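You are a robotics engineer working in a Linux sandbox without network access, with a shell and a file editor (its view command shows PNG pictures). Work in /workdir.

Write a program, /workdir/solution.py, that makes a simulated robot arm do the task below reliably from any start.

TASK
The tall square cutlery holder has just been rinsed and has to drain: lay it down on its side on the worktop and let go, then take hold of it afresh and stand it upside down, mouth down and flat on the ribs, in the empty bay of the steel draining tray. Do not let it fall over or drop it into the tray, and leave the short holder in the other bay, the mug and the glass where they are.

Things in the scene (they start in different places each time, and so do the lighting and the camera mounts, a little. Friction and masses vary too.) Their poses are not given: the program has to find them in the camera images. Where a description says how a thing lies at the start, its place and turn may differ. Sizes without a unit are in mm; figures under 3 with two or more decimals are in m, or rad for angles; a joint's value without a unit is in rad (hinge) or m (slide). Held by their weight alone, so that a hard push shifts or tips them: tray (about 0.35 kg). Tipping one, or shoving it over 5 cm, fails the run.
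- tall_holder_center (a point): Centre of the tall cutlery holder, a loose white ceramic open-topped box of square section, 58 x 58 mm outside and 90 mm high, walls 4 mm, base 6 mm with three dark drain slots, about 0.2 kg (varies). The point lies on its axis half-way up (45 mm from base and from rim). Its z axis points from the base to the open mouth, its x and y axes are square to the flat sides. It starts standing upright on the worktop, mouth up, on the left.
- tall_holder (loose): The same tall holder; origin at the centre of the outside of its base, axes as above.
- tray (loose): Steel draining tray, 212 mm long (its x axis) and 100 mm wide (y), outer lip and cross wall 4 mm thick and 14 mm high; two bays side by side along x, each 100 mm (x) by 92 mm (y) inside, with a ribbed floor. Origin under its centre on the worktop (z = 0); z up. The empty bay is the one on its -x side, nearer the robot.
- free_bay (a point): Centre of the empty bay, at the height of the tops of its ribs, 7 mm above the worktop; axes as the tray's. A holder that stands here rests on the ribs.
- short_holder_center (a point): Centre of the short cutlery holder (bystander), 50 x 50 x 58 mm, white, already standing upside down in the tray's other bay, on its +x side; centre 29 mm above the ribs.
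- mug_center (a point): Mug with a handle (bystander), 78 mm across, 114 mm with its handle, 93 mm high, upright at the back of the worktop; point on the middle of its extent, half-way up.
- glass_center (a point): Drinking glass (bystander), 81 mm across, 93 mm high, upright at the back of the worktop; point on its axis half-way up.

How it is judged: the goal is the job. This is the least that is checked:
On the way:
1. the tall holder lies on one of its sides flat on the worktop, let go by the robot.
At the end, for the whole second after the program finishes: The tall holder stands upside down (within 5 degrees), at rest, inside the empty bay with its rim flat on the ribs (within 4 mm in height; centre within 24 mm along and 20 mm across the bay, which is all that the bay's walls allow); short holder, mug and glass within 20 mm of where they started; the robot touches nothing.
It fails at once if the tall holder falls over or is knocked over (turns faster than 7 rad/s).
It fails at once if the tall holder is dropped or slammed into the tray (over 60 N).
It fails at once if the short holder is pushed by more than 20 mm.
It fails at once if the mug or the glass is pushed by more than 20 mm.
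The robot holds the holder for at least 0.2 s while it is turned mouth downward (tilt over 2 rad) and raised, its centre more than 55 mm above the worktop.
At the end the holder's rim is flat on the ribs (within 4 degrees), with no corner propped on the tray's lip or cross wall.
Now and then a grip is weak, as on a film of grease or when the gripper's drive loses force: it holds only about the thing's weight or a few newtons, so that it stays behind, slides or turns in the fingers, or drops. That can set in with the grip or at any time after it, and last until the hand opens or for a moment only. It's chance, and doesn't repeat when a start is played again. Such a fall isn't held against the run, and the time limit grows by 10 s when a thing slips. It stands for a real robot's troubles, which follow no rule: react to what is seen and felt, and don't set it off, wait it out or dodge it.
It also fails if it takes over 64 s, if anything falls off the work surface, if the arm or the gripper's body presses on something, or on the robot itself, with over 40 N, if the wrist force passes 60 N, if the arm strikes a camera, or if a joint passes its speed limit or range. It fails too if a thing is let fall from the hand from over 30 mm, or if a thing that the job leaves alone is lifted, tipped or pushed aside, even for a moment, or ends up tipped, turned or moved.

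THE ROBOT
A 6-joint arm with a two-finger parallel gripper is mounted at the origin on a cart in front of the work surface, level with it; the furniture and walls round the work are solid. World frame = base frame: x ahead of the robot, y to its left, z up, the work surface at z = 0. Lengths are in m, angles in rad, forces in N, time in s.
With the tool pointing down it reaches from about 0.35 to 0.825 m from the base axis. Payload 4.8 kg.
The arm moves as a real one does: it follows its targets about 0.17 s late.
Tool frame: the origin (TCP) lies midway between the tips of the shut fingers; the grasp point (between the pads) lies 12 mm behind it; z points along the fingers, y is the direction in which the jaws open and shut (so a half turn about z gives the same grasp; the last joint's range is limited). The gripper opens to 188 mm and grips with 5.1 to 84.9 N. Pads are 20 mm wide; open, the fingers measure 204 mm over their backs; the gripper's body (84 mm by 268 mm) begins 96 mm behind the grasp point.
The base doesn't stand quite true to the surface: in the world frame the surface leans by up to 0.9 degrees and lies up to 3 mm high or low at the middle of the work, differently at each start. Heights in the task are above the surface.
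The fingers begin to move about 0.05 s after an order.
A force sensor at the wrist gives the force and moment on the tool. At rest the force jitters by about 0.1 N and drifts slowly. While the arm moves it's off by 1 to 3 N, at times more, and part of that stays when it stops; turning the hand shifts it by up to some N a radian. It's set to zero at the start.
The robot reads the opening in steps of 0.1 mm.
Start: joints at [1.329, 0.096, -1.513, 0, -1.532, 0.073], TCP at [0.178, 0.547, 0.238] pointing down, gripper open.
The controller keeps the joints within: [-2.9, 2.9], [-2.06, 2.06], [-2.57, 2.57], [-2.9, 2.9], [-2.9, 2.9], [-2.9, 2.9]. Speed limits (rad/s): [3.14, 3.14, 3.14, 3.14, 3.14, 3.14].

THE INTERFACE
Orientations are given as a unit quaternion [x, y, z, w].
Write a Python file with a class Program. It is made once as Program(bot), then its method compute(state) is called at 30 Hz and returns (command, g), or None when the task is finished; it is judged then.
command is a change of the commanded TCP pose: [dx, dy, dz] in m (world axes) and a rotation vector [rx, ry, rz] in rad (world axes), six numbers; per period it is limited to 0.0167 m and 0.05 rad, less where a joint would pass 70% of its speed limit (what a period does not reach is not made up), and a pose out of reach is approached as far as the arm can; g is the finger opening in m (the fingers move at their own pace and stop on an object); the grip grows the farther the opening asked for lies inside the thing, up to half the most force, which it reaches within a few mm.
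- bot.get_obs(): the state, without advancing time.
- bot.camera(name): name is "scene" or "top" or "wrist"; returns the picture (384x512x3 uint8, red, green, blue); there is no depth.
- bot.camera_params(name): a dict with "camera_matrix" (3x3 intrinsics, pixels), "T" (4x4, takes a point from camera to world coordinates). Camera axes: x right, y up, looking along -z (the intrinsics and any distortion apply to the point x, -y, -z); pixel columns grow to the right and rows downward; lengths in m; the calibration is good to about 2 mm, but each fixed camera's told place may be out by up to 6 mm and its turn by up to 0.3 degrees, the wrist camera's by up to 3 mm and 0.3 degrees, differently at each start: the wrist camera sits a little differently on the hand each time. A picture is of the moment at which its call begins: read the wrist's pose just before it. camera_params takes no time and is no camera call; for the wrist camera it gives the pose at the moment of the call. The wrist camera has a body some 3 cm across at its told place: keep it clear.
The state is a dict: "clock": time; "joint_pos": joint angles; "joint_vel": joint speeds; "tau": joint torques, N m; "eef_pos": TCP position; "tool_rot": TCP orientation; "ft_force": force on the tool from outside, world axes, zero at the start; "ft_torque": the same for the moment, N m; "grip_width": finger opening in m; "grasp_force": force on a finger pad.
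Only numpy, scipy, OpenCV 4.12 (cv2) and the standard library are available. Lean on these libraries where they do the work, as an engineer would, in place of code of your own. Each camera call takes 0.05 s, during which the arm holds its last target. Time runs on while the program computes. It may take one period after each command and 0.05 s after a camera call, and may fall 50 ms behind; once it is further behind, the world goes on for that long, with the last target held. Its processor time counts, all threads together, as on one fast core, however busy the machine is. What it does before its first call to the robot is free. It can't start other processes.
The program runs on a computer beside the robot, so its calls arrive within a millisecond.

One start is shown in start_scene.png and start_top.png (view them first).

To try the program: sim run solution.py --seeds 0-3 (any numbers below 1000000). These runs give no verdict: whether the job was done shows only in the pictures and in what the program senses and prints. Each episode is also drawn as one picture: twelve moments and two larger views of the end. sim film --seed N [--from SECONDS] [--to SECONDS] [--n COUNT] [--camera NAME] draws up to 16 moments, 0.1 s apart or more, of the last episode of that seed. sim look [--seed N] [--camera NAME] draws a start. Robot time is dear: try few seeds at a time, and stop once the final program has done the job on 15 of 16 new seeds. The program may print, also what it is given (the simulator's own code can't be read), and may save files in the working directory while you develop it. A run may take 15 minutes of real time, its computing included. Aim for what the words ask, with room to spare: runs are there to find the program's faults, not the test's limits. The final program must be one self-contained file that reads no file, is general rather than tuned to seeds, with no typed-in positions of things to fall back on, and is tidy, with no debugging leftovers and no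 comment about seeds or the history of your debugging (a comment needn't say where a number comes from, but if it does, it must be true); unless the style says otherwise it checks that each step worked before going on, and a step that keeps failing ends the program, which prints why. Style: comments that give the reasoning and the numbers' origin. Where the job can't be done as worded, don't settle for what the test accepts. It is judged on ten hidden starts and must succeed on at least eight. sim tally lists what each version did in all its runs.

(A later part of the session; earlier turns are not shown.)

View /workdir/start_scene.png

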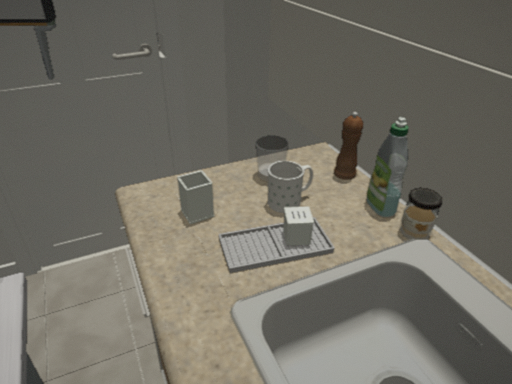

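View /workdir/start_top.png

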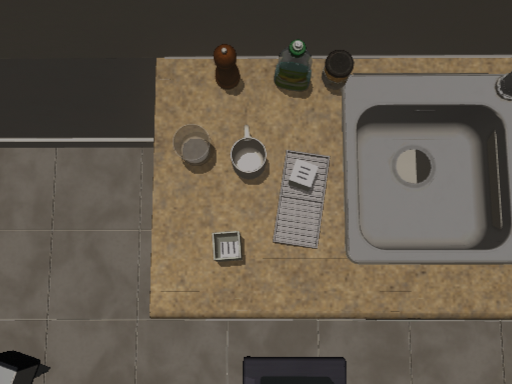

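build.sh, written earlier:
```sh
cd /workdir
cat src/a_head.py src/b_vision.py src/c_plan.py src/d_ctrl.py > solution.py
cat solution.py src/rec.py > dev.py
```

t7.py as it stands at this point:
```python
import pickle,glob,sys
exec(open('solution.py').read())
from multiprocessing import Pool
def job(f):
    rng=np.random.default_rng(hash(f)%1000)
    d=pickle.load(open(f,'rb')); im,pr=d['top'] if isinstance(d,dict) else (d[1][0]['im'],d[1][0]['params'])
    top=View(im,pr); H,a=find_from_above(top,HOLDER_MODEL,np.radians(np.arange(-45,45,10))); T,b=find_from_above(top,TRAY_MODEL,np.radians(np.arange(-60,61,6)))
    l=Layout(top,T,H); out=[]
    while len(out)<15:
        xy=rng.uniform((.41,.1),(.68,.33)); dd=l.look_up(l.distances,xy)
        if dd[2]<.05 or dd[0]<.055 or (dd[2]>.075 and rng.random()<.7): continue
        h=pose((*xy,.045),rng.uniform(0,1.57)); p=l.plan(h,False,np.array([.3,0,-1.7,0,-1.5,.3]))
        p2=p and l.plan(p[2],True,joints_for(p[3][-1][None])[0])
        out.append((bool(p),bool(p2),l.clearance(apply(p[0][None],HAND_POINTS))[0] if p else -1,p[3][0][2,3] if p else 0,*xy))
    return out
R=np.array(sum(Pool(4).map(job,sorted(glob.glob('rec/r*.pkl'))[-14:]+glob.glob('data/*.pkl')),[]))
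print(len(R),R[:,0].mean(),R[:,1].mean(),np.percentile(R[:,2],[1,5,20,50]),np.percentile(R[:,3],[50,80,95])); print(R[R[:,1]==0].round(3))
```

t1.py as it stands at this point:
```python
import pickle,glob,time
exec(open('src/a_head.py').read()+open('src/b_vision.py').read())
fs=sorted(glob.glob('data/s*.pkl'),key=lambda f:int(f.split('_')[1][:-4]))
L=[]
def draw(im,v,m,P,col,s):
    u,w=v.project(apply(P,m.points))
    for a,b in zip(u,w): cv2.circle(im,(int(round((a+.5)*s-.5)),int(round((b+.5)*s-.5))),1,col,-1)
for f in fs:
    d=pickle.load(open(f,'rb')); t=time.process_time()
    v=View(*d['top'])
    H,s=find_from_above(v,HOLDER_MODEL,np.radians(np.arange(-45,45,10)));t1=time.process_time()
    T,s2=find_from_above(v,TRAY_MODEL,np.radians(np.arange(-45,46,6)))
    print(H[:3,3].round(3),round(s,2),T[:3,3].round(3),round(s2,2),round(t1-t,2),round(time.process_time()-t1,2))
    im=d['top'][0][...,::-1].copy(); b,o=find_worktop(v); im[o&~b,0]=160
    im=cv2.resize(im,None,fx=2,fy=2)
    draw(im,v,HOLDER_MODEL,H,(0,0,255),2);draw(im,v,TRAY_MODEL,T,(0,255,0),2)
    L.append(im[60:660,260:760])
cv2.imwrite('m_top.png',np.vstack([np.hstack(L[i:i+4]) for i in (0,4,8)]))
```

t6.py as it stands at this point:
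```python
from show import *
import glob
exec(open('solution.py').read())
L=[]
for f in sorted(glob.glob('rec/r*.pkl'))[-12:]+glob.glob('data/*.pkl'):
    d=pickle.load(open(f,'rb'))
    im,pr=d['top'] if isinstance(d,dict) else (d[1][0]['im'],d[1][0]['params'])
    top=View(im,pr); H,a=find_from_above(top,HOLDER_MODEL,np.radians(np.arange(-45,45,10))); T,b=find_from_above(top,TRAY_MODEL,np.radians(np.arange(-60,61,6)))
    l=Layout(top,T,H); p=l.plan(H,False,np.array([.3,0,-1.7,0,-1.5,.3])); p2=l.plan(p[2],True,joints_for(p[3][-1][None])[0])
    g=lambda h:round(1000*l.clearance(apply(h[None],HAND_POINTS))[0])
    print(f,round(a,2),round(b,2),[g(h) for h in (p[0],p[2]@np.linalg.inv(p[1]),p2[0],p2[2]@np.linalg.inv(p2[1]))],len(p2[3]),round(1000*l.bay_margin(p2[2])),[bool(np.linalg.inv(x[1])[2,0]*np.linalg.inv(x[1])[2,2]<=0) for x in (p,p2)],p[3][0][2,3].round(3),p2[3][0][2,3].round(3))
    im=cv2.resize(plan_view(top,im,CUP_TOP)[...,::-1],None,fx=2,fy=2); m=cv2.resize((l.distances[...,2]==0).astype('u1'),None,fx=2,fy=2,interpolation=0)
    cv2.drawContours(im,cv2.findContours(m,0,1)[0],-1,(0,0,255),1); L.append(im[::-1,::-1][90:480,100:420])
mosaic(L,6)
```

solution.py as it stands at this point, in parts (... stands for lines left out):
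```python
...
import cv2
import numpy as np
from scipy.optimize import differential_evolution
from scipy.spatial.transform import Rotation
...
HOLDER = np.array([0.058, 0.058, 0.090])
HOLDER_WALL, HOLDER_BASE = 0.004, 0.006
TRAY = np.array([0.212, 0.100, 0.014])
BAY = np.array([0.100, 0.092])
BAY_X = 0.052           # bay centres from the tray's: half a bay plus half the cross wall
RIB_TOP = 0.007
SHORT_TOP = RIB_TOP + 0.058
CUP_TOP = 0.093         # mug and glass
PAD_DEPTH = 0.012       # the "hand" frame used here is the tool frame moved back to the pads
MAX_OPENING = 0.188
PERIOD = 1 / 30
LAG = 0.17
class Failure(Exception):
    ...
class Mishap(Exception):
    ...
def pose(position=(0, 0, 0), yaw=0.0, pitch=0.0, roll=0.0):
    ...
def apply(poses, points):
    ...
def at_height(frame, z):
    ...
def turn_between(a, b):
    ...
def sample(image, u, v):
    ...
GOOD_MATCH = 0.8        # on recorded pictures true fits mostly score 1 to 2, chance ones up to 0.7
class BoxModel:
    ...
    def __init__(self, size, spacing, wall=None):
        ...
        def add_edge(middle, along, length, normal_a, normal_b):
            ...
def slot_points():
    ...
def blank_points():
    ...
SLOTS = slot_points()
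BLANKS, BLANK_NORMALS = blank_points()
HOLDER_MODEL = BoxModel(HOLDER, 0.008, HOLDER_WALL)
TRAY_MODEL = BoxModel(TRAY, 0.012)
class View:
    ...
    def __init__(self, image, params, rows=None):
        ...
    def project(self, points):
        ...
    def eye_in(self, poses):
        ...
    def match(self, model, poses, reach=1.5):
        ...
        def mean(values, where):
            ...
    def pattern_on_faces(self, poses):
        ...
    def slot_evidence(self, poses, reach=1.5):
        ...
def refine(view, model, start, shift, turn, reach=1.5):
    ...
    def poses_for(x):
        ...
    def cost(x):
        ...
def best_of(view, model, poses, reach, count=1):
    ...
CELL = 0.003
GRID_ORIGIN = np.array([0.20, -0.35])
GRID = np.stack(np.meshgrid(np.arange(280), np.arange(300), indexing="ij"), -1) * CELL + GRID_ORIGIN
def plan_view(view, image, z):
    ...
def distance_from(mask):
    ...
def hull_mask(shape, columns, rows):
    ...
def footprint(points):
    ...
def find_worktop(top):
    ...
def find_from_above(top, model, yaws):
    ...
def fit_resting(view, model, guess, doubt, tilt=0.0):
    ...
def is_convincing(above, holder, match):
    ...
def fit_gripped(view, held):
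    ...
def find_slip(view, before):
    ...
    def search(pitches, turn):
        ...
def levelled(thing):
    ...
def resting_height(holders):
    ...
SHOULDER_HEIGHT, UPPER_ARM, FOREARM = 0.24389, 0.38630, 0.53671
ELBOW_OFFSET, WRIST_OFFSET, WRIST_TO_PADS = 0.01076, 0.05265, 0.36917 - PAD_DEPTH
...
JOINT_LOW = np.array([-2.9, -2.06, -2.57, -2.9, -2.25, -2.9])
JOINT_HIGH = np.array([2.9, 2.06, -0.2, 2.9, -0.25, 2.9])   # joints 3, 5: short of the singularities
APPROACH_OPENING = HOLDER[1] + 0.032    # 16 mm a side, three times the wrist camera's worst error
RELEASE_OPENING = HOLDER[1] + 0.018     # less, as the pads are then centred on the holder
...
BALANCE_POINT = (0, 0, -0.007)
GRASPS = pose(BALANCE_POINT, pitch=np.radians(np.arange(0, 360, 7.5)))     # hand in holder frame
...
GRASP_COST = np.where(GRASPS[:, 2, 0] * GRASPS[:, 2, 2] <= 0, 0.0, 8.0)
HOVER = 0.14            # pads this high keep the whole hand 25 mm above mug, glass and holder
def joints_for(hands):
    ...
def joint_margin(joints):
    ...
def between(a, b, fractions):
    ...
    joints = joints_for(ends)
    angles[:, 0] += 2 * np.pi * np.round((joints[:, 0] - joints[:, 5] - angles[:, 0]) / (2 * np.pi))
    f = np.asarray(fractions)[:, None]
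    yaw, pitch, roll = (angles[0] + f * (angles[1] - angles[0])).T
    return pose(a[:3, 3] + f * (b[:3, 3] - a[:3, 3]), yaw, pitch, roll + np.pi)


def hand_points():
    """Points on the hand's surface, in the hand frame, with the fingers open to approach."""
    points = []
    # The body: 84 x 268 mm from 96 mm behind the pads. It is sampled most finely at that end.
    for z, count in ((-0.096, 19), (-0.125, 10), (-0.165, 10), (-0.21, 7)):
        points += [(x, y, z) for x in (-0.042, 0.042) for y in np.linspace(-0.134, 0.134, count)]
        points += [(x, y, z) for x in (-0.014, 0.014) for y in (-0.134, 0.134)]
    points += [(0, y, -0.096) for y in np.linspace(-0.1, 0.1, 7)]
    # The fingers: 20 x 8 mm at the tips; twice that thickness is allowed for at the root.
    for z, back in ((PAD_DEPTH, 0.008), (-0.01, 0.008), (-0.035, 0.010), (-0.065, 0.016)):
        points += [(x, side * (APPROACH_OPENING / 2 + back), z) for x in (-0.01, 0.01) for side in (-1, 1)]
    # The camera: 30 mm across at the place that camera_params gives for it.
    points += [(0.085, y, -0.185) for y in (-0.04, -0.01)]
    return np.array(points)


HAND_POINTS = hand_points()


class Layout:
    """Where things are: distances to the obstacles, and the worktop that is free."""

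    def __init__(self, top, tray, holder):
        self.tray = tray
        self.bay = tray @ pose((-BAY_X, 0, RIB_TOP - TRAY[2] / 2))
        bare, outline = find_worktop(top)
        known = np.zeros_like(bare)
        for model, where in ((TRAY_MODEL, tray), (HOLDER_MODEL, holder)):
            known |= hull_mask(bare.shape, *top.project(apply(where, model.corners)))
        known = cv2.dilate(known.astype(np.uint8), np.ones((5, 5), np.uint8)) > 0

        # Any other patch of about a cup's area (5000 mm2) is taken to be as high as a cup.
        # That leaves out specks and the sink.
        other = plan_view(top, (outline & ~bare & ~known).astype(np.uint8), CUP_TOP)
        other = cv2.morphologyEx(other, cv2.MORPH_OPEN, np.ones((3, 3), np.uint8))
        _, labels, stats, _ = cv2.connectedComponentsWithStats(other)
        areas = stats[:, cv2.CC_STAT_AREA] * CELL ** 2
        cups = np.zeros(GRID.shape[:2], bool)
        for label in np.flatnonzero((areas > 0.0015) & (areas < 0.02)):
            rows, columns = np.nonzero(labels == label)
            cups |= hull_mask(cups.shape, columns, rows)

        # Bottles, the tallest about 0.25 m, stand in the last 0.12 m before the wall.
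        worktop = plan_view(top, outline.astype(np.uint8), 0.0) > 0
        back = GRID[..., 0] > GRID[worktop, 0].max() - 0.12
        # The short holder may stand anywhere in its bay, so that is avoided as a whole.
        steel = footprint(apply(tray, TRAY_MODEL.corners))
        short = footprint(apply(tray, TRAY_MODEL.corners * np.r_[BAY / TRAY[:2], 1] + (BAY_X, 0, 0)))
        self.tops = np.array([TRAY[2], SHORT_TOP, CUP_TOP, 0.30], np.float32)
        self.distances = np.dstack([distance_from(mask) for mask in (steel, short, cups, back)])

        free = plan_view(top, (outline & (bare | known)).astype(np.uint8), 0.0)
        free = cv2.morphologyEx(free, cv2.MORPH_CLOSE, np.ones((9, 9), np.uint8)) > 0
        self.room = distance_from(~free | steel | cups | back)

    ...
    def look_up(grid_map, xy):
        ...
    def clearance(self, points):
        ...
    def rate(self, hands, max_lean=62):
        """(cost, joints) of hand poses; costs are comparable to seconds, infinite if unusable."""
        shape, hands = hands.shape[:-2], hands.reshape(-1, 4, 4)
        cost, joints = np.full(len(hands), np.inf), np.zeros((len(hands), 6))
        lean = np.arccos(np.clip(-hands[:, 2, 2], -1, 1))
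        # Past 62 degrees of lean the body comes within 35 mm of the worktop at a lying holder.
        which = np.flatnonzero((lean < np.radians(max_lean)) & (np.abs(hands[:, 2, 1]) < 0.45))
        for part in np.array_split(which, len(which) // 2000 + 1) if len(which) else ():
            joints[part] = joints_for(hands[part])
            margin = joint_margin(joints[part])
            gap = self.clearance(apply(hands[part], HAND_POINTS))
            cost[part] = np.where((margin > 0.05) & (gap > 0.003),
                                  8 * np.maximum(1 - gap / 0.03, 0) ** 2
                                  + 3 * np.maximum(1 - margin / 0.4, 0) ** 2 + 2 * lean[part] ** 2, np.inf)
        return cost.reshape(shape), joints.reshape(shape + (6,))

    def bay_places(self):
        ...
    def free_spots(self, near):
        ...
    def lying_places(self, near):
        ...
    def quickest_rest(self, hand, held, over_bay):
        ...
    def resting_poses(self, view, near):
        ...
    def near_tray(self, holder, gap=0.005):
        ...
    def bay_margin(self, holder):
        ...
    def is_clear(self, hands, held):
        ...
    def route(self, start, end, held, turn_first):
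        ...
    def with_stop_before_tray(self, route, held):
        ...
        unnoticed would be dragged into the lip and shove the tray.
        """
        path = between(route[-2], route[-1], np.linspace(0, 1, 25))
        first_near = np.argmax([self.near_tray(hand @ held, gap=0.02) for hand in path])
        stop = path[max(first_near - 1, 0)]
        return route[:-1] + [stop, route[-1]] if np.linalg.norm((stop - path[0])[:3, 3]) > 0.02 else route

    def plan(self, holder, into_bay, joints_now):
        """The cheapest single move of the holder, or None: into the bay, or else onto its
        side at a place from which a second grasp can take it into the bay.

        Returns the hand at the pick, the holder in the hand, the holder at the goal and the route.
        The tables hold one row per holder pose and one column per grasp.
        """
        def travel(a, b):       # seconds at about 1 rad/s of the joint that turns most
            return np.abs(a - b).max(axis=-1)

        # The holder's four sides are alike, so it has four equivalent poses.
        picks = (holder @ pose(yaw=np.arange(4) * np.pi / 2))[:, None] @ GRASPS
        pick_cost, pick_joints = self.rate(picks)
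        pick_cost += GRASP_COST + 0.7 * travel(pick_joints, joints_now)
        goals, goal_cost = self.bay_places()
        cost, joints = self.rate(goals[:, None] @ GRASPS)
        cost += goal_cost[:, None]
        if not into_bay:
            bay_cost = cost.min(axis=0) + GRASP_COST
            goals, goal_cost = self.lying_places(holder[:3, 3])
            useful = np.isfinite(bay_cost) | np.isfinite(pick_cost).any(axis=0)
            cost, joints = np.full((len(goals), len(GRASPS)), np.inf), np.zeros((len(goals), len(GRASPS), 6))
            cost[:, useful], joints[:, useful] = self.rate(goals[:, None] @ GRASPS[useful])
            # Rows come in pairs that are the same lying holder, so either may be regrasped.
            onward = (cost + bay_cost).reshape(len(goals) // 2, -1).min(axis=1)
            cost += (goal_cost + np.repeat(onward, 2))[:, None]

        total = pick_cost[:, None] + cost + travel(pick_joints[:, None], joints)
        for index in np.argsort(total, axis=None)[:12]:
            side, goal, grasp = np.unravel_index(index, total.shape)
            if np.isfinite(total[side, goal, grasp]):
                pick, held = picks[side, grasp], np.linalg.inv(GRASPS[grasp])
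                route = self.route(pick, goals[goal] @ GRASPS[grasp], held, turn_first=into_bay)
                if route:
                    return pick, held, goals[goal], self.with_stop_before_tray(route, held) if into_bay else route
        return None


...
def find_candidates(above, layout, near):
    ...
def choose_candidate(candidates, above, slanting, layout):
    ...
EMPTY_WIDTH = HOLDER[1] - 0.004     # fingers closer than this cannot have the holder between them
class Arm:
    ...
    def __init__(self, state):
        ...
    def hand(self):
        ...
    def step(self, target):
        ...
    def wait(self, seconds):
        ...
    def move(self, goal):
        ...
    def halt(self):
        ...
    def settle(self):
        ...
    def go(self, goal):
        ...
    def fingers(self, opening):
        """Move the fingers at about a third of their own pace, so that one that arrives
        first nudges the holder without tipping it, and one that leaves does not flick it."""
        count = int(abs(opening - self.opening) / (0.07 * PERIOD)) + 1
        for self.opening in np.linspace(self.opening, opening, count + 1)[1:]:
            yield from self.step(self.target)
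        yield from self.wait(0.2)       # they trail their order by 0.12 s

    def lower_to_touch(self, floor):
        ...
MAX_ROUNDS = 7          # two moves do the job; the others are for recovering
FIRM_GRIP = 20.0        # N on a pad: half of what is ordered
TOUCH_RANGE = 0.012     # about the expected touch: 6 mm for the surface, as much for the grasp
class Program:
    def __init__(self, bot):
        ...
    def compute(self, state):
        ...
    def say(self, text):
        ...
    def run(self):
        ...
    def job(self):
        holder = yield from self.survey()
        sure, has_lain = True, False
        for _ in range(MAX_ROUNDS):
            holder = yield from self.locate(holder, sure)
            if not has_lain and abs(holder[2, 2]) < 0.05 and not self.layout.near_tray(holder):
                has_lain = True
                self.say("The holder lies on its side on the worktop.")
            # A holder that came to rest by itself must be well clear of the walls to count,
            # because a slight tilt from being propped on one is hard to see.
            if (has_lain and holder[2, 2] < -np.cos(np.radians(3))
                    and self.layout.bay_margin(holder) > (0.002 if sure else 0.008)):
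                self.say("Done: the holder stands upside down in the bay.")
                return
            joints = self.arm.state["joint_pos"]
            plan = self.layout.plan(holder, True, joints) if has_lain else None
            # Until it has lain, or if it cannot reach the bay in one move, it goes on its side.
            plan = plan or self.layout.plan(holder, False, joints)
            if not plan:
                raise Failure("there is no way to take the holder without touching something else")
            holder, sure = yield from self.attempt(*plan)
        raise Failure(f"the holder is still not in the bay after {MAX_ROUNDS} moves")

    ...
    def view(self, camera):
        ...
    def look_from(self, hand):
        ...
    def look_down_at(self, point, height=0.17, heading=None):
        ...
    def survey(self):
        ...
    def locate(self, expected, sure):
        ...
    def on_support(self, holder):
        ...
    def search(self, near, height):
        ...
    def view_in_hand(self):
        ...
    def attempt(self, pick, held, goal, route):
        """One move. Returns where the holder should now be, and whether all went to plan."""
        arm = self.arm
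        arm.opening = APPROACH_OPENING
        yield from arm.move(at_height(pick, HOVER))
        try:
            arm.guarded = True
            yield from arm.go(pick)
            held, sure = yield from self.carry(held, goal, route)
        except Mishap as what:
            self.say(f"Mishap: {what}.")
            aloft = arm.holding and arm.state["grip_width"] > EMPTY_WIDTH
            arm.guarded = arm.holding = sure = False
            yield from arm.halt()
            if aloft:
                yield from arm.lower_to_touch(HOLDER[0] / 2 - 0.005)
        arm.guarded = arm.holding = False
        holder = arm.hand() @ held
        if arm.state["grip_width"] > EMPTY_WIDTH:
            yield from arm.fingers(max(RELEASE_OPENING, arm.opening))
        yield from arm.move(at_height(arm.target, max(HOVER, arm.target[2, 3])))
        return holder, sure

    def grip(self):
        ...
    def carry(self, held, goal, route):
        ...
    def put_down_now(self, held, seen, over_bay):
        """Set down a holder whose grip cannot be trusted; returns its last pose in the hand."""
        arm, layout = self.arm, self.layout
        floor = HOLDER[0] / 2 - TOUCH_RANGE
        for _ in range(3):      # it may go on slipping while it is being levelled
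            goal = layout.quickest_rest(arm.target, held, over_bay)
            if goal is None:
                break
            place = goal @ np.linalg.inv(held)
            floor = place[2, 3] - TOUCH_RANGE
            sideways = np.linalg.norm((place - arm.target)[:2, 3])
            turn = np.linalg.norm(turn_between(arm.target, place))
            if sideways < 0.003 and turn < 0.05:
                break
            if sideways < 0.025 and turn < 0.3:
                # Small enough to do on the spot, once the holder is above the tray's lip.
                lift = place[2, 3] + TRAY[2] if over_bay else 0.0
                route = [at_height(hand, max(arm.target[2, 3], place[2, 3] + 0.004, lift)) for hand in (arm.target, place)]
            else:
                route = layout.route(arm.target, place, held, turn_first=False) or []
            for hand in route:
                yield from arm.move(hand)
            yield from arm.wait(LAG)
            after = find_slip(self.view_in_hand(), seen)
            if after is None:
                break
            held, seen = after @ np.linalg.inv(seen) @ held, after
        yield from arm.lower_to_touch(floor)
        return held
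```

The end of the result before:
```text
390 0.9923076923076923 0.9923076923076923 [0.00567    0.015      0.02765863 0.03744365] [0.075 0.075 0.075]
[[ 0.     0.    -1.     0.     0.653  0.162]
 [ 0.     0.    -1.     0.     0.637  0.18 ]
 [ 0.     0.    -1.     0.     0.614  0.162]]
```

```bash
cd /workdir; python3 - <<'E'
s=open('src/c_plan.py').read()
s=s.replace('''def hand_points():
    """Points on the hand's surface, in the hand frame, with the fingers open to approach."""''','''def hand_points(opening):
    """Points on the hand's surface, in the hand frame."""''')
s=s.replace("side * (APPROACH_OPENING / 2 + back)","side * (opening / 2 + back)")
s=s.replace('''HAND_POINTS = hand_points()


''','')
s=s.replace("HAND_POINTS","hand_points(self.opening)")
s=s.replace("        self.tray = tray\n","        self.opening = APPROACH_OPENING     # of the fingers, as the latest plan assumes it\n")
old=s[s.index("    def plan(self"):s.index("        def travel")]
s=s.replace(old,'''    def plan(self, holder, may_go_to_bay, joints_now):
        """The next move, or None. The holder goes into the bay if it may and can, and else
        onto its side. Only if it is hemmed in are the fingers opened less for the approach."""
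        for self.opening in (APPROACH_OPENING, RELEASE_OPENING):
            for into_bay in (True, False) if may_go_to_bay else (False,):
                move = self.cheapest_move(holder, into_bay, joints_now)
                if move:
                    return move
        return None

    def cheapest_move(self, holder, into_bay, joints_now):
        """A move into the bay, or onto a side from which a second grasp can reach the bay.

        Returns the hand at the pick, the holder in the hand, the holder at the goal and the
        route; or None. The tables hold one row per holder pose and one column per grasp.
        """
''')
open('src/c_plan.py','w').write(s)
s=open('src/d_ctrl.py').read()
old=s[s.index("            joints = self.arm.state[\"joint_pos\"]\n"):s.index("            if not plan:")]
s=s.replace(old,"            plan = self.layout.plan(holder, has_lain, self.arm.state[\"joint_pos\"])\n")
s=s.replace("arm.opening = APPROACH_OPENING","arm.opening = self.layout.opening")
open('src/d_ctrl.py','w').write(s)
E
sh build.sh; sed -i 's/HAND_POINTS/hand_points(l.opening)/' t7.py; sed -i 's/hash(f)%1000/sum(map(ord,f))/' t7.py; OMP_NUM_THREADS=1 OPENBLAS_NUM_THREADS=1 python3 t7.py; python3 -m pyflakes solution.py 2>&1 | head; awk 'length>120' solution.py; sed -n '1,/^class Arm/p' solution.py
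```

```text
390 1.0 1.0 [0.009      0.01652227 0.03       0.03744365] [0.075 0.075 0.075]
[]
        count = int(max(np.linalg.norm((here - start)[:3, 3]) / 0.013, np.linalg.norm(turn_between(start, here)) / 0.04)) + 1
                route = [at_height(hand, max(arm.target[2, 3], place[2, 3] + 0.004, lift)) for hand in (arm.target, place)]
"""Turn the tall cutlery holder over in two grasps and stand it in the draining tray.

The hand cannot point upward at the worktop, so each grasp gives a quarter turn: the
holder is taken with the hand leaning about 45 degrees one way and put down with it
leaning 45 degrees the other way. The program is one loop:

    look at the holder -> plan one move -> pick, carry, set down by touch, let go

It ends when the holder is seen standing in the bay. As every round starts from what is
seen, the same loop also recovers from a slip. Poses are 4x4 matrices, units m, rad, N, s.
"""
import cv2
import numpy as np
from scipy.optimize import differential_evolution
from scipy.spatial.transform import Rotation

cv2.setNumThreads(1)    # all threads are charged to one core, so more would gain nothing

# ---- Sizes from the task description ----
HOLDER = np.array([0.058, 0.058, 0.090])
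HOLDER_WALL, HOLDER_BASE = 0.004, 0.006
TRAY = np.array([0.212, 0.100, 0.014])
BAY = np.array([0.100, 0.092])
BAY_X = 0.052           # bay centres from the tray's: half a bay plus half the cross wall
RIB_TOP = 0.007
SHORT_TOP = RIB_TOP + 0.058
CUP_TOP = 0.093         # mug and glass
PAD_DEPTH = 0.012       # the "hand" frame used here is the tool frame moved back to the pads
MAX_OPENING = 0.188
PERIOD = 1 / 30
LAG = 0.17


class Failure(Exception):
    """The job cannot go on; the message says why."""


class Mishap(Exception):
    """The present move has gone wrong; the holder has to be looked for afresh."""


def pose(position=(0, 0, 0), yaw=0.0, pitch=0.0, roll=0.0):
    """Pose(s) with rotation Rz(yaw) Ry(pitch) Rx(roll); the arguments broadcast."""
    position = np.asarray(position, float)
    *angles, _ = np.broadcast_arrays(yaw, pitch, roll, position[..., 0])
    angles = np.stack(angles, -1)
    out = np.zeros(angles.shape[:-1] + (4, 4))
    rotations = Rotation.from_euler("ZYX", angles.reshape(-1, 3)).as_matrix()
    out[..., :3, :3] = rotations.reshape(angles.shape + (3,))
    out[..., :3, 3] = position
    out[..., 3, 3] = 1
    return out


def apply(poses, points):
    """Points (M, 3) carried by pose(s) (..., 4, 4), as (..., M, 3)."""
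    return points @ np.swapaxes(poses[..., :3, :3], -1, -2) + poses[..., None, :3, 3]


def at_height(frame, z):
    out = frame.copy()
    out[2, 3] = z
    return out


def turn_between(a, b):
    """World rotation vector that takes pose a's orientation to pose b's."""
    return Rotation.from_matrix(b[:3, :3] @ a[:3, :3].T).as_rotvec()


def sample(image, u, v):
    """Bilinear look-up at the 2-D arrays of columns u and rows v."""
    return cv2.remap(image, u.astype(np.float32), v.astype(np.float32), cv2.INTER_LINEAR,
                     borderMode=cv2.BORDER_REPLICATE)


# ======================================== Vision ========================================

GOOD_MATCH = 0.8        # on recorded pictures true fits mostly score 1 to 2, chance ones up to 0.7


class BoxModel:
    """Points along the edges of a box centred on its origin, for matching to pictures.

    Each point has its edge's direction and the normals of the two faces that meet there:
    with one face towards the camera it is on the outline, with both it is an inner edge.
    """

    def __init__(self, size, spacing, wall=None):
        half, axes, rows = size / 2, np.eye(3), []

        def add_edge(middle, along, length, normal_a, normal_b):
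            count = max(2, round(length / spacing))
            for t in (np.arange(count) + 0.5) / count - 0.5:
                rows.append((middle + along * t * length, along * length / count, normal_a, normal_b))

        for i, j, k in ((0, 1, 2), (1, 2, 0), (2, 0, 1)):
            for a in (axes[j], -axes[j]):
                for b in (axes[k], -axes[k]):
                    add_edge((a + b) * half, axes[i], size[i], a, b)
        if wall:    # the inner edge of the rim, which tells the mouth from the base
            for i, j in ((0, 1), (1, 0)):
                for a in (axes[j], -axes[j]):
                    add_edge(a * (half - wall) + axes[2] * half, axes[i], size[i] - 2 * wall,
                             axes[2], axes[2])
        self.points, self.steps, self.normal_a, self.normal_b = np.array(rows).transpose(1, 0, 2)
        self.corners = half * np.array(np.meshgrid(*[(-1, 1)] * 3)).reshape(3, -1).T


def slot_points():
    """Points across the holder's base, listed as 2 directions x 5 lines x 5 points.

    Lines 0, 2 and 4 are the drain slots, 26 mm long and 13 mm apart as measured in wrist
    pictures; lines 1 and 3 are the white between them. They may run along x or along y.
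    """
    across, along = np.meshgrid(np.linspace(-0.013, 0.013, 5), np.linspace(-0.011, 0.011, 5), indexing="ij")
    return np.array([np.dstack([a, b, 0 * a]) for a, b in ((across, along), (along, across))]).reshape(-1, 3)


def blank_points():
    """(points, normals) on the holder's plain surfaces: the sides, and the base beside the slots."""
    across, along = (a.ravel() for a in np.meshgrid([-0.018, 0, 0.018], [-0.03, -0.01, 0.01, 0.03]))
    side = np.column_stack([np.full(12, HOLDER[0] / 2), across, along])
    base = [(0.021, y, -HOLDER[2] / 2) for y in (-0.014, 0, 0.014)]
    quarters = pose(yaw=np.arange(4) * np.pi / 2)
    normals = [(1, 0, 0)] * len(side) + [(0, 0, -1)] * len(base)
    return apply(quarters, np.vstack([side, base])).reshape(-1, 3), apply(quarters, np.array(normals)).reshape(-1, 3)


SLOTS = slot_points()
BLANKS, BLANK_NORMALS = blank_points()
HOLDER_MODEL = BoxModel(HOLDER, 0.008, HOLDER_WALL)
TRAY_MODEL = BoxModel(TRAY, 0.012)


class View:
    """One picture with its camera, prepared for matching box models."""

    def __init__(self, image, params, rows=None):
        self.matrix = np.array(params["camera_matrix"])
        self.frame = np.array(params["T"])
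        self.rows = rows or image.shape[0]      # rows below this are hidden by the hand
        smooth = cv2.GaussianBlur(image.astype(np.float32), (0, 0), 0.7)
        total = smooth.sum(axis=2) + 10         # the 10 calms the noise of black pixels
        # The worktop is tan and the things on it are white or grey. This ratio differs by
        # about 0.07 to 0.12 between them and does not change in a shadow.
        self.warmth = (smooth[..., 0] - smooth[..., 2]) / total
        # Brightness edges as doubled-angle vectors, so that their sign does not matter. The
        # length saturates, so that a faint edge counts nearly as much as a shadow's.
        gx, gy = (cv2.Sobel(np.log(total), cv2.CV_32F, *d, scale=1 / 8) for d in ((1, 0), (0, 1)))
        size = np.hypot(gx, gy) + 1e-6
        self.edges = np.dstack([gx * gx - gy * gy, 2 * gx * gy]) / (size * (size + 0.02))[..., None]
        # Pattern: near 0.4 on the tray's ribs, next to nothing on a plain face.
        self.pattern = np.maximum(cv2.blur(size / (size + 0.02), (5, 5)) - 0.25, 0)
        # Thin dark lines: the slots are less than half as bright as the base around them.
        self.dark = np.tanh(cv2.morphologyEx(np.log(total), cv2.MORPH_BLACKHAT, np.ones((11, 11), np.uint8)) / 0.6)
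        self.dark_widened = cv2.dilate(self.dark, np.ones((5, 5), np.uint8))

    def project(self, points):
        local = (points - self.frame[:3, 3]) @ self.frame[:3, :3]
        depth = -local[..., 2]
        return (self.matrix[0, 2] + self.matrix[0, 0] * local[..., 0] / depth,
                self.matrix[1, 2] - self.matrix[1, 1] * local[..., 1] / depth)

    def eye_in(self, poses):
        """The camera's position in the frame of each pose."""
        return np.einsum("ni,nij->nj", self.frame[:3, 3] - poses[:, :3, 3], poses[:, :3, :3])

    def match(self, model, poses, reach=1.5):
        """How well the model explains the picture at each pose: 0 for chance, 1.5 for a clear view.

        Along the outline the colour `reach` pixels outside is compared with that inside
        (a longer reach tolerates a rougher pose); along all edges in sight the picture
        should have a brightness edge of the same direction.
        """
        eye = self.eye_in(poses)
        front_a, front_b = (eye @ n.T > (n * model.points).sum(1) for n in (model.normal_a, model.normal_b))
        u, v = self.project(apply(poses, model.points))
        u_next, v_next = self.project(apply(poses, model.points + model.steps))
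        length = np.hypot(u_next - u, v_next - v) + 1e-9
        u_mid, v_mid = self.project(poses[:, None, :3, 3])
        nu, nv = (v_next - v) / length, (u - u_next) / length
        outward = np.sign(nu * (u - u_mid) + nv * (v - v_mid)) * reach
        seen = (u > 1) & (u < self.warmth.shape[1] - 2) & (v > 1) & (v < self.rows - 2)

        step = (sample(self.warmth, u + outward * nu, v + outward * nv)
                - sample(self.warmth, u - outward * nu, v - outward * nv))
        colour = np.maximum(np.tanh(step / 0.05), -0.1)
        edges = sample(self.edges, u, v)
        brightness = edges[..., 0] * (nu * nu - nv * nv) + edges[..., 1] * 2 * nu * nv

        def mean(values, where):
            # Edges out of the picture count a little, so that hiding them does not pay.
            weight = length * where
            return (values * weight * seen).sum(1) / (weight * np.where(seen, 1, 0.3)).sum(1)

        score = mean(colour, front_a ^ front_b) + mean(brightness, front_a | front_b)
        if model is HOLDER_MODEL:
            score += self.slot_evidence(poses, reach) - 1.5 * self.pattern_on_faces(poses)
        return score

    def pattern_on_faces(self, poses):
        """Pattern where the holder is plain. It keeps the tray's ribbed end from passing for it."""
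        eye = self.eye_in(poses)
        facing = (eye @ BLANK_NORMALS.T - (BLANKS * BLANK_NORMALS).sum(1)) / np.linalg.norm(eye, axis=1)[:, None]
        u, v = self.project(apply(poses, BLANKS))
        weight = np.maximum(facing - 0.2, 0) * (v < self.rows - 5)      # edge-on faces are all edge
        return (sample(self.pattern, u, v) * weight).sum(1) / (weight.sum(1) + 0.5)

    def slot_evidence(self, poses, reach=1.5):
        """Reward for slots that show where they should, penalty for those that do not.

        They are seen on the base from below and through the mouth from above, and stand
        out even where the white holder is lost against the bright steel.
        """
        eye, end = self.eye_in(poses), HOLDER[2] / 2
        floor = np.where(eye[:, 2] < 0, -end, HOLDER_BASE - end)
        ray = eye[:, None, :2] - SLOTS[:, :2]
        at_rim = SLOTS[:, :2] + ray * ((end - floor) / np.maximum(eye[:, 2] - floor, 1e-6))[:, None, None]
        seen = (eye[:, 2:] < -end) | (np.abs(at_rim).max(axis=2) < HOLDER[0] / 2 - HOLDER_WALL)
        u, v = self.project(apply(poses, SLOTS) + floor[:, None, None] * poses[:, None, :3, 2])
        seen &= v < self.rows - 2
        dark = sample(self.dark_widened if reach > 2 else self.dark, u, v) * seen
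        lines = dark.reshape(-1, 2, 5, 5).mean(axis=3)
        contrast = (lines[..., ::2].mean(axis=2) - lines[..., 1::2].mean(axis=2)).max(axis=1)
        facing = np.abs(eye[:, 2] - floor) / np.linalg.norm(eye, axis=1)    # edge-on they blur away
        return np.minimum(facing / 0.4, 1) * (contrast - 0.25 * seen.mean(axis=1))


def refine(view, model, start, shift, turn, reach=1.5):
    """Best (pose, match) within +-shift and +-turn of start, along the axes of the view's world."""
    limits = np.r_[shift, turn]
    free = np.flatnonzero(limits)

    def poses_for(x):
        change = np.zeros((x.shape[1], 6))
        change[:, free] = x.T
        poses = np.tile(start, (len(change), 1, 1))
        poses[:, :3, :3] = Rotation.from_rotvec(change[:, 3:]).as_matrix() @ start[:3, :3]
        poses[:, :3, 3] += change[:, :3]
        return poses

    def cost(x):
        return -view.match(model, poses_for(x), reach)

    found = differential_evolution(cost, [(-b, b) for b in limits[free]], x0=np.zeros(len(free)),
                                   popsize=12, maxiter=8 * len(free), tol=0.003, rng=0,
                                   vectorized=True, updating="deferred", polish=False)
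    return poses_for(found.x[:, None])[0], -found.fun


def best_of(view, model, poses, reach, count=1):
    """The `count` poses among many that match best, none within 15 mm of a better one."""
    batches = np.array_split(poses, len(poses) // 500 + 1)
    scores = np.concatenate([view.match(model, batch, reach) for batch in batches])
    best = []
    for _ in range(count):
        best.append(poses[np.argmax(scores)])
        scores[np.linalg.norm(poses[:, :3, 3] - best[-1][:3, 3], axis=1) < 0.015] = -np.inf
    return best


# Plan-view grid over all that the arm can reach in front of it; rows run along x.
CELL = 0.003
GRID_ORIGIN = np.array([0.20, -0.35])
GRID = np.stack(np.meshgrid(np.arange(280), np.arange(300), indexing="ij"), -1) * CELL + GRID_ORIGIN


def plan_view(view, image, z):
    """An image of this view resampled onto the grid, true to scale at height z."""
    return sample(image, *view.project(np.dstack([GRID, np.full(GRID.shape[:2], z)])))


def distance_from(mask):
    return cv2.distanceTransform((~mask).astype(np.uint8), cv2.DIST_L2, cv2.DIST_MASK_PRECISE) * CELL


def hull_mask(shape, columns, rows):
    hull = cv2.convexHull(np.round(np.column_stack([columns, rows])).astype(np.int32))
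    return cv2.fillConvexPoly(np.zeros(shape, np.uint8), hull, 1) > 0


def footprint(points):
    """Grid mask of the convex hull of world points."""
    cells = (points[:, :2] - GRID_ORIGIN) / CELL
    return hull_mask(GRID.shape[:2], cells[:, 1], cells[:, 0])


def find_worktop(top):
    """Masks in the top picture: bare worktop, and the worktop's whole outline."""
    warmth = cv2.GaussianBlur(top.warmth, (0, 0), 1.2)
    on_grid = plan_view(top, warmth, 0.0)
    # The worktop is the warmest large surface and fills well over a fifth of the grid.
    level = np.median(on_grid[on_grid > np.percentile(on_grid, 80) - 0.02])
    # Uneven light shifts that level, so it is followed locally. The mottling then stays
    # within about 0.02 of it, while the glass lies about 0.04 below.
    near = (np.abs(warmth - level) < 0.03).astype(np.float32)
    level = (cv2.blur(warmth * near, (61, 61)) + 0.01 * level) / (cv2.blur(near, (61, 61)) + 0.01)
    tan = (warmth > level - 0.023) & (warmth < level + 0.05)
    _, labels, stats, _ = cv2.connectedComponentsWithStats(tan.astype(np.uint8), connectivity=4)
    rows, columns = np.nonzero(labels == 1 + np.argmax(stats[1:, cv2.CC_STAT_AREA]))
    outline = hull_mask(tan.shape, columns, rows)
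    specks_closed = cv2.morphologyEx(tan.astype(np.uint8), cv2.MORPH_CLOSE, np.ones((4, 4), np.uint8))
< truncated lines 308-480 >
        known = cv2.dilate(known.astype(np.uint8), np.ones((5, 5), np.uint8)) > 0

        # Any other patch of about a cup's area (5000 mm2) is taken to be as high as a cup.
        # That leaves out specks and the sink.
        other = plan_view(top, (outline & ~bare & ~known).astype(np.uint8), CUP_TOP)
        other = cv2.morphologyEx(other, cv2.MORPH_OPEN, np.ones((3, 3), np.uint8))
        _, labels, stats, _ = cv2.connectedComponentsWithStats(other)
        areas = stats[:, cv2.CC_STAT_AREA] * CELL ** 2
        cups = np.zeros(GRID.shape[:2], bool)
        for label in np.flatnonzero((areas > 0.0015) & (areas < 0.02)):
            rows, columns = np.nonzero(labels == label)
            cups |= hull_mask(cups.shape, columns, rows)

        # Bottles, the tallest about 0.25 m, stand in the last 0.12 m before the wall.
        worktop = plan_view(top, outline.astype(np.uint8), 0.0) > 0
        back = GRID[..., 0] > GRID[worktop, 0].max() - 0.12
        # The short holder may stand anywhere in its bay, so that is avoided as a whole.
        steel = footprint(apply(tray, TRAY_MODEL.corners))
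        short = footprint(apply(tray, TRAY_MODEL.corners * np.r_[BAY / TRAY[:2], 1] + (BAY_X, 0, 0)))
        self.tops = np.array([TRAY[2], SHORT_TOP, CUP_TOP, 0.30], np.float32)
        self.distances = np.dstack([distance_from(mask) for mask in (steel, short, cups, back)])

        free = plan_view(top, (outline & (bare | known)).astype(np.uint8), 0.0)
        free = cv2.morphologyEx(free, cv2.MORPH_CLOSE, np.ones((9, 9), np.uint8)) > 0
        self.room = distance_from(~free | steel | cups | back)

    @staticmethod
    def look_up(grid_map, xy):
        """A grid map's values at world points."""
        rows, columns = np.moveaxis(np.round((xy - GRID_ORIGIN) / CELL).astype(int), -1, 0)
        return grid_map[np.clip(rows, 0, GRID.shape[0] - 1), np.clip(columns, 0, GRID.shape[1] - 1)]

    def clearance(self, points):
        """Least distance from the worktop and the obstacles for each set of points (N, M, 3)."""
        beside = self.look_up(self.distances, points[..., :2])
        above = np.maximum(points[..., 2:].astype(np.float32) - self.tops, 0)
        nearest = np.sqrt((beside * beside + above * above).reshape(len(points), -1).min(axis=1))
        # Heights above the worktop are known better than the obstacles' places, and only
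        # the fingertips come near it: 15 mm of credit spares them the planner's penalty.
        return np.minimum(nearest, points[..., 2].min(axis=1) + 0.015)

    def rate(self, hands, max_lean=62):
        """(cost, joints) of hand poses; costs are comparable to seconds, infinite if unusable."""
        shape, hands = hands.shape[:-2], hands.reshape(-1, 4, 4)
        cost, joints = np.full(len(hands), np.inf), np.zeros((len(hands), 6))
        lean = np.arccos(np.clip(-hands[:, 2, 2], -1, 1))
        # Past 62 degrees of lean the body comes within 35 mm of the worktop at a lying holder.
        which = np.flatnonzero((lean < np.radians(max_lean)) & (np.abs(hands[:, 2, 1]) < 0.45))
        for part in np.array_split(which, len(which) // 2000 + 1) if len(which) else ():
            joints[part] = joints_for(hands[part])
            margin = joint_margin(joints[part])
            gap = self.clearance(apply(hands[part], hand_points(self.opening)))
            cost[part] = np.where((margin > 0.05) & (gap > 0.003),
                                  8 * np.maximum(1 - gap / 0.03, 0) ** 2
                                  + 3 * np.maximum(1 - margin / 0.4, 0) ** 2 + 2 * lean[part] ** 2, np.inf)
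        return cost.reshape(shape), joints.reshape(shape + (6,))

    def bay_places(self):
        """(poses, costs) for the holder upside down in the bay."""
        # Square and centred it has 17 mm to the walls. Turning it 10 degrees costs 5 mm of
        # that and may suit the arm; 5 mm off centre makes room for a finger at the cross wall.
        shift, skew, side = (a.ravel() for a in np.meshgrid([0, -0.005], np.radians([0, -10, 10]), range(4)))
        places = pose(np.outer(shift, (1, 0, 0)) + (0, 0, HOLDER[2] / 2), skew + side * np.pi / 2, np.pi)
        return self.bay @ places, 12 * np.abs(skew) + 100 * np.abs(shift)

    def free_spots(self, near):
        """(points, costs) of the best places on the free worktop for putting the holder down."""
        spots, room = GRID[::10, ::10].reshape(-1, 2), self.room[::10, ::10].ravel()
        # A lying holder's corners are 54 mm from its centre; more room is worth a detour,
        # since the holder is turned here and might be dropped.
        cost = 25 * np.maximum(0.11 - room, 0) + 3 * np.linalg.norm(spots - near[:2], axis=1)
        cost[room < 0.062] = np.inf
        keep = np.argsort(cost)[:min(16, np.isfinite(cost).sum())]
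        if not len(keep):
            raise Failure("there is no free place on the worktop")
        return np.column_stack([spots[keep], np.zeros(len(keep))]), cost[keep]

    def lying_places(self, near):
        """(poses, costs) for the holder on its side, in pairs a half turn about its axis apart."""
        spots, cost = self.free_spots(near)
        turns = pose((0, 0, HOLDER[0] / 2), np.radians(np.arange(0, 360, 20)), np.pi / 2)
        places = pose(spots)[:, None, None] @ turns[:, None] @ pose(yaw=[0, np.pi])
        return places.reshape(-1, 4, 4), np.repeat(cost, 2 * len(turns))

    def quickest_rest(self, hand, held, over_bay):
        """The nearest resting pose for a holder that has shifted in the hand.

        The hand keeps its heading. The holder goes on whichever face is most nearly down,
        straight below if there is room; only mouth down may it go into the bay.
        """
        holder = hand @ held
        flat, _ = levelled(holder)
        faces = flat @ pose(pitch=[0, np.pi / 2, -np.pi / 2])
        spots, spot_cost = self.free_spots(holder[:3, 3])
        spot_cost = spot_cost + 4
        if self.look_up(self.room, holder[:2, 3]) > 0.045:
            spots, spot_cost = np.vstack([spots, holder[:3, 3] * (1, 1, 0)]), np.r_[spot_cost, 0]
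        goals = np.tile(faces, (len(spots), 1, 1))
        goals[:, :3, 3] = np.repeat(spots, 3, axis=0) + np.outer(resting_height(goals), (0, 0, 1))
        cost = np.repeat(spot_cost, 3) + np.tile([0, 10, 10], len(spots))
        if over_bay and flat[2, 2] < -0.9:
            flat[:3, 3] = self.bay[:3, 3] + (0, 0, HOLDER[2] / 2)
            goals, cost = np.concatenate([goals, [flat]]), np.r_[cost, -4]
        cost = cost + self.rate(goals @ np.linalg.inv(held), max_lean=70)[0]
        return goals[np.argmin(cost)] if np.isfinite(cost).any() else None

    def resting_poses(self, view, near):
        """Every way, coarsely, in which a dropped holder can have come to rest within 0.2 m."""
        spots = GRID[::2, ::2].reshape(-1, 2)
        spots = spots[np.linalg.norm(spots - near[:2], axis=1) < 0.2]
        tray, short, cups, _ = self.look_up(self.distances, spots).T
        # On the tray it rests between rib and lip height. Its centre cannot look like worktop.
        spots = np.column_stack([spots, np.where(tray > 0, 0, (RIB_TOP + TRAY[2]) / 2)])
        u, v = view.project(spots[None] + (0, 0, 0.05))
        warmth = sample(view.warmth, u, v)[0]
        in_picture = (u[0] > 0) & (u[0] < view.warmth.shape[1]) & (v[0] > 0) & (v[0] < view.rows)
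        spots = spots[in_picture & (short > 0.005) & (cups > 0.005) & (warmth < np.percentile(warmth, 90) - 0.03)]
        headings = np.radians(np.arange(0, 180, 10))
        for turns in (pose(yaw=headings[:9]), pose(yaw=headings[:9], pitch=np.pi), pose(yaw=headings, pitch=np.pi / 2)):
            turns[:, 2, 3] = resting_height(turns)
            if len(spots):
                yield (pose(spots)[:, None] @ turns).reshape(-1, 4, 4)

    def near_tray(self, holder, gap=0.005):
        """Whether, seen from above, any part of the holder is within `gap` of the tray."""
        return self.look_up(self.distances, apply(holder, HOLDER_MODEL.points)[:, :2])[:, 0].min() < gap

    def bay_margin(self, holder):
        """Least distance from the corners of the holder's rim to the bay's walls; negative outside."""
        rim = HOLDER_MODEL.corners[HOLDER_MODEL.corners[:, 2] > 0]
        return (BAY / 2 - np.abs(apply(np.linalg.inv(self.bay) @ holder, rim)[:, :2])).min()

    def is_clear(self, hands, held):
        """Whether the hand can carry the holder (`held`, in the hand frame) through these poses."""
        path = np.concatenate([between(a, b, np.linspace(0, 1, 14)) for a, b in zip(hands, hands[1:])])
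        joints = joints_for(path)
        load = apply(path @ held, HOLDER_MODEL.points)
        return (joint_margin(joints).min() > 0.02 and np.abs(np.diff(joints, axis=0)).max() < 1.0
                and load[..., 2].min() > 0.012 and self.clearance(load).min() > 0.014
                and self.clearance(apply(path, hand_points(self.opening))).min() > 0.014)

    def route(self, start, end, held, turn_first):
        """Three hand poses, from above start to above end, as low as is clear; or None.

        The holder is carried low and turned over the free worktop, before or after it
        travels, so that a drop would be short and would miss the other things.
        """
        turned_at_start, unturned_at_end = end.copy(), start.copy()
        turned_at_start[:3, 3], unturned_at_end[:3, 3] = start[:3, 3], end[:3, 3]
        halfway = between(start, end, [0.5])[0]
        middle = turned_at_start if turn_first else unturned_at_end
        # Turning on the way is the second choice, taken if it saves over 30 mm of height.
        options = [(z + penalty, z, via) for z in np.arange(0.075, 0.2, 0.0125)
                   for penalty, via in ((0, middle), (0.03, halfway))]
        for _, z, via in sorted(options, key=lambda option: option[0]):
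            hands = [at_height(hand, z) for hand in (start, via, end)]
            if self.is_clear(hands, held):
                return hands
        return None

    def with_stop_before_tray(self, route, held):
        """The route with an extra stop 20 mm short of the tray, unless one is near there already.

        The grip is checked at every stop. A holder that had slid down to the worktop
        unnoticed would be dragged into the lip and shove the tray.
        """
        path = between(route[-2], route[-1], np.linspace(0, 1, 25))
        first_near = np.argmax([self.near_tray(hand @ held, gap=0.02) for hand in path])
        stop = path[max(first_near - 1, 0)]
        return route[:-1] + [stop, route[-1]] if np.linalg.norm((stop - path[0])[:3, 3]) > 0.02 else route

    def plan(self, holder, may_go_to_bay, joints_now):
        """The next move, or None. The holder goes into the bay if it may and can, and else
        onto its side. Only if it is hemmed in are the fingers opened less for the approach."""
        for self.opening in (APPROACH_OPENING, RELEASE_OPENING):
            for into_bay in (True, False) if may_go_to_bay else (False,):
                move = self.cheapest_move(holder, into_bay, joints_now)
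                if move:
                    return move
        return None

    def cheapest_move(self, holder, into_bay, joints_now):
        """A move into the bay, or onto a side from which a second grasp can reach the bay.

        Returns the hand at the pick, the holder in the hand, the holder at the goal and the
        route; or None. The tables hold one row per holder pose and one column per grasp.
        """
        def travel(a, b):       # seconds at about 1 rad/s of the joint that turns most
            return np.abs(a - b).max(axis=-1)

        # The holder's four sides are alike, so it has four equivalent poses.
        picks = (holder @ pose(yaw=np.arange(4) * np.pi / 2))[:, None] @ GRASPS
        pick_cost, pick_joints = self.rate(picks)
        pick_cost += GRASP_COST + 0.7 * travel(pick_joints, joints_now)
        goals, goal_cost = self.bay_places()
        cost, joints = self.rate(goals[:, None] @ GRASPS)
        cost += goal_cost[:, None]
        if not into_bay:
            bay_cost = cost.min(axis=0) + GRASP_COST
            goals, goal_cost = self.lying_places(holder[:3, 3])
            useful = np.isfinite(bay_cost) | np.isfinite(pick_cost).any(axis=0)
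            cost, joints = np.full((len(goals), len(GRASPS)), np.inf), np.zeros((len(goals), len(GRASPS), 6))
            cost[:, useful], joints[:, useful] = self.rate(goals[:, None] @ GRASPS[useful])
            # Rows come in pairs that are the same lying holder, so either may be regrasped.
            onward = (cost + bay_cost).reshape(len(goals) // 2, -1).min(axis=1)
            cost += (goal_cost + np.repeat(onward, 2))[:, None]

        total = pick_cost[:, None] + cost + travel(pick_joints[:, None], joints)
        for index in np.argsort(total, axis=None)[:12]:
            side, goal, grasp = np.unravel_index(index, total.shape)
            if np.isfinite(total[side, goal, grasp]):
                pick, held = picks[side, grasp], np.linalg.inv(GRASPS[grasp])
                route = self.route(pick, goals[goal] @ GRASPS[grasp], held, turn_first=into_bay)
                if route:
                    return pick, held, goals[goal], self.with_stop_before_tray(route, held) if into_bay else route
        return None


# ================================ Finding a fallen holder ===============================

def find_candidates(above, layout, near):
    """The likeliest (pose, match) pairs, best first, of two each for upright, mouth down and lying."""
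    fits = [fit_resting(above, HOLDER_MODEL, rough, doubt=0.008) for poses in layout.resting_poses(above, near)
            for rough in best_of(above, HOLDER_MODEL, poses, reach=4, count=2)]
    return sorted(fits, key=lambda fit: -fit[1])[:3]


def choose_candidate(candidates, above, slanting, layout):
    """(pose, match) of the candidate that both pictures support best, either way round if lying."""
    results = []
    for guess, _ in candidates:
        for start in (guess, guess @ pose(roll=np.pi)) if abs(guess[2, 2]) < 0.5 else (guess,):
            holder, match = fit_resting(slanting, HOLDER_MODEL, start, doubt=0.014)
            if layout.near_tray(holder):
                # Only the tray can prop it up: by 14 mm under a 58 mm side, which is 0.25 rad.
                tilted, tilted_match = fit_resting(slanting, HOLDER_MODEL, holder, doubt=0.012, tilt=0.25)
                if tilted_match > match + 0.08:
                    holder, match = tilted, tilted_match
            # Its place is seen best from above.
            holder, match_above = fit_resting(above, HOLDER_MODEL, holder, doubt=0.01)
            results.append((holder, (match + match_above) / 2))
    return max(results, key=lambda result: result[1])


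# ======================================== Motion ========================================

EMPTY_WIDTH = HOLDER[1] - 0.004     # fingers closer than this cannot have the holder between them


class Arm:
```

```bash
cd /workdir; python3 - <<'E'
s=open('src/c_plan.py').read()
back=s[s.index("        # Bottles, the tallest"):s.index("        # The short holder may stand")]
s=s.replace(back,'')
s=s.replace('''        # Any other patch of about''','''        # Bottles stand in the last 0.12 m before the wall; that strip is avoided up to 0.3 m.
        worktop = plan_view(top, outline.astype(np.uint8), 0.0) > 0
        back = GRID[..., 0] > GRID[worktop, 0].max() - 0.12

        # Any other patch of about''')
s=s.replace("        other = cv2.morphologyEx(other,","        other[back] = 0\n        other = cv2.morphologyEx(other,")
s=s.replace('''            cups |= hull_mask(cups.shape, columns, rows)
''','''            cups |= hull_mask(cups.shape, columns, rows)
        if cups.sum() * CELL ** 2 < 1.5 * 0.005:
            raise Failure("the mug and the glass cannot both be found, so they could not be avoided")
''')
s=s.replace("        for self.opening in (APPROACH_OPENING, RELEASE_OPENING):\n","        for opening in (APPROACH_OPENING, RELEASE_OPENING):\n            self.opening = opening\n")
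open('src/c_plan.py','w').write(s)
s=open('src/b_vision.py').read()
s=s.replace("# Pattern: near 0.4 on the tray's ribs, next to nothing on a plain face.","# Density of edges above the noise: high on the tray's ribs, nil on a plain face.")
s=s.replace("# Thin dark lines: the slots are less than half as bright as the base around them.","# Thin dark lines, for the slots; the window is wider than a slot seen in the hand.")
open('src/b_vision.py','w').write(s)
s=open('src/d_ctrl.py').read()
s=s.replace('''        for self.opening in np.linspace(self.opening, opening, count + 1)[1:]:
''','''        for order in np.linspace(self.opening, opening, count + 1)[1:]:
            self.opening = order
''')
s=s.replace('''        count = int(max(np.linalg.norm((here - start)[:3, 3]) / 0.013, np.linalg.norm(turn_between(start, here)) / 0.04)) + 1
''','''        distance, turn = np.linalg.norm((here - start)[:3, 3]), np.linalg.norm(turn_between(start, here))
        count = int(max(distance / 0.013, turn / 0.04)) + 1     # 80% of the limits per period
''')
s=s.replace('''                lift = place[2, 3] + TRAY[2] if over_bay else 0.0
                route = [at_height(hand, max(arm.target[2, 3], place[2, 3] + 0.004, lift)) for hand in (arm.target, place)]
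''','''                z = max(arm.target[2, 3], place[2, 3] + (TRAY[2] if over_bay else 0.004))
                route = [at_height(arm.target, z), at_height(place, z)]
''').replace("on the spot, once the holder is above the tray's lip.","on the spot, just clear of the worktop or the tray's lip.")
open('src/d_ctrl.py','w').write(s)
s=open('src/a_head.py').read()
s=s.replace("leaning about 45 degrees one way and put down with it\nleaning 45 degrees the other way.","leaning 30 to 60 degrees one way and put down with it\nleaning the rest of the right angle the other way.")
open('src/a_head.py','w').write(s)
E
sh build.sh; head -8 solution.py; sed -i 's/HAND_POINTS/hand_points(l.opening)/; s/print(f,round(a,2)/print(round((l.distances[...,2]==0).sum()*9),round(a,2)/' t6.py; python3 t6.py | cut -d' ' -f1 | xargs; sim run solution.py --seeds 200-207
```

```text
"""Turn the tall cutlery holder over in two grasps and stand it in the draining tray.

The hand cannot point upward at the worktop, so each grasp gives a quarter turn: the
holder is taken with the hand leaning 30 to 60 degrees one way and put down with it
leaning the rest of the right angle the other way. The program is one loop:

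    look at the holder -> plan one move -> pick, carry, set down by touch, let go

13374 13149 13446 13266 13221 13698 13284 13788 13779 13068 14040 13266 13374 13383 13014 13653 13527 13077 13194 13284 13338 13482 13851 13356
seed 200: ran (34.98 s, 2.51 s of it while the program computed)
  peaks (forces smoothed over 0.04 s; joint_speed as a share of its limit): {'wrist_N': 9.27, 'joint_speed': 0.55}
  printed:
    [18.2 s] The holder lies on its side on the worktop.
    [33.6 s] Done: the holder stands upside down in the bay.
seed 201: ran (36.65 s, 2.92 s of it while the program computed)
  peaks (forces smoothed over 0.04 s; joint_speed as a share of its limit): {'wrist_N': 9.22, 'joint_speed': 0.46}
  printed:
    [ 7.6 s] The grip is not firm.
    [18.2 s] The holder lies on its side on the worktop.
    [35.3 s] Done: the holder stands upside down in the bay.
seed 202: ran (35.23 s, 2.53 s of it while the program computed)
  peaks (forces smoothed over 0.04 s; joint_speed as a share of its limit): {'wrist_N': 8.42, 'joint_speed': 0.54}
  printed:
    [17.3 s] The holder lies on its side on the worktop.
    [26.5 s] The holder has slipped 5 mm in the fingers.
    [33.9 s] Done: the holder stands upside down in the bay.
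seed 203: ran (36.5 s, 3.93 s of it while the program computed)
  peaks (forces smoothed over 0.04 s; joint_speed as a share of its limit): {'wrist_N': 7.64, 'joint_speed': 0.54}
  printed:
    [18.2 s] The holder lies on its side on the worktop.
    [35.1 s] Done: the holder stands upside down in the bay.
seed 204: ran (35.48 s, 2.56 s of it while the program computed)
  peaks (forces smoothed over 0.04 s; joint_speed as a share of its limit): {'wrist_N': 6.22, 'joint_speed': 0.54}
  printed:
    [16.9 s] The holder lies on its side on the worktop.
    [34.1 s] Done: the holder stands upside down in the bay.
seed 205: ran (36.08 s, 2.75 s of it while the program computed)
  peaks (forces smoothed over 0.04 s; joint_speed as a share of its limit): {'wrist_N': 7.04, 'joint_speed': 0.53}
  printed:
    [17.8 s] The holder lies on its side on the worktop.
    [34.7 s] Done: the holder stands upside down in the bay.
seed 206: ran (55.87 s, 5.98 s of it while the program computed)
  peaks (forces smoothed over 0.04 s; joint_speed as a share of its limit): {'wrist_N': 6.41, 'joint_speed': 0.53}
  printed:
    [10.9 s] The grip is weak; setting the holder down.
    [38.3 s] The holder lies on its side on the worktop.
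    [54.5 s] Done: the holder stands upside down in the bay.
seed 207: ran (47.5 s, 7.1 s of it while the program computed)
  peaks (forces smoothed over 0.04 s; joint_speed as a share of its limit): {'wrist_N': 8.43, 'joint_speed': 0.53}
  printed:
    [13.0 s] The holder has slipped 78 mm in the fingers.
    [13.0 s] The grip is weak; setting the holder down.
    [23.6 s] The holder lies on its side on the worktop.
    [45.2 s] Done: the holder stands upside down in the bay.
seed 200 drawn, picture: /workdir/pics/film_46_200.png
seed 201 drawn, picture: /workdir/pics/film_46_201.png
seed 202 drawn, picture: /workdir/pics/film_46_202.png
seed 203 drawn, picture: /workdir/pics/film_46_203.png
seed 204 drawn, picture: /workdir/pics/film_46_204.png
seed 205 drawn, picture: /workdir/pics/film_46_205.png
seed 206 drawn, picture: /workdir/pics/film_46_206.png
seed 207 drawn, picture: /workdir/pics/film_46_207.png
8 run
```

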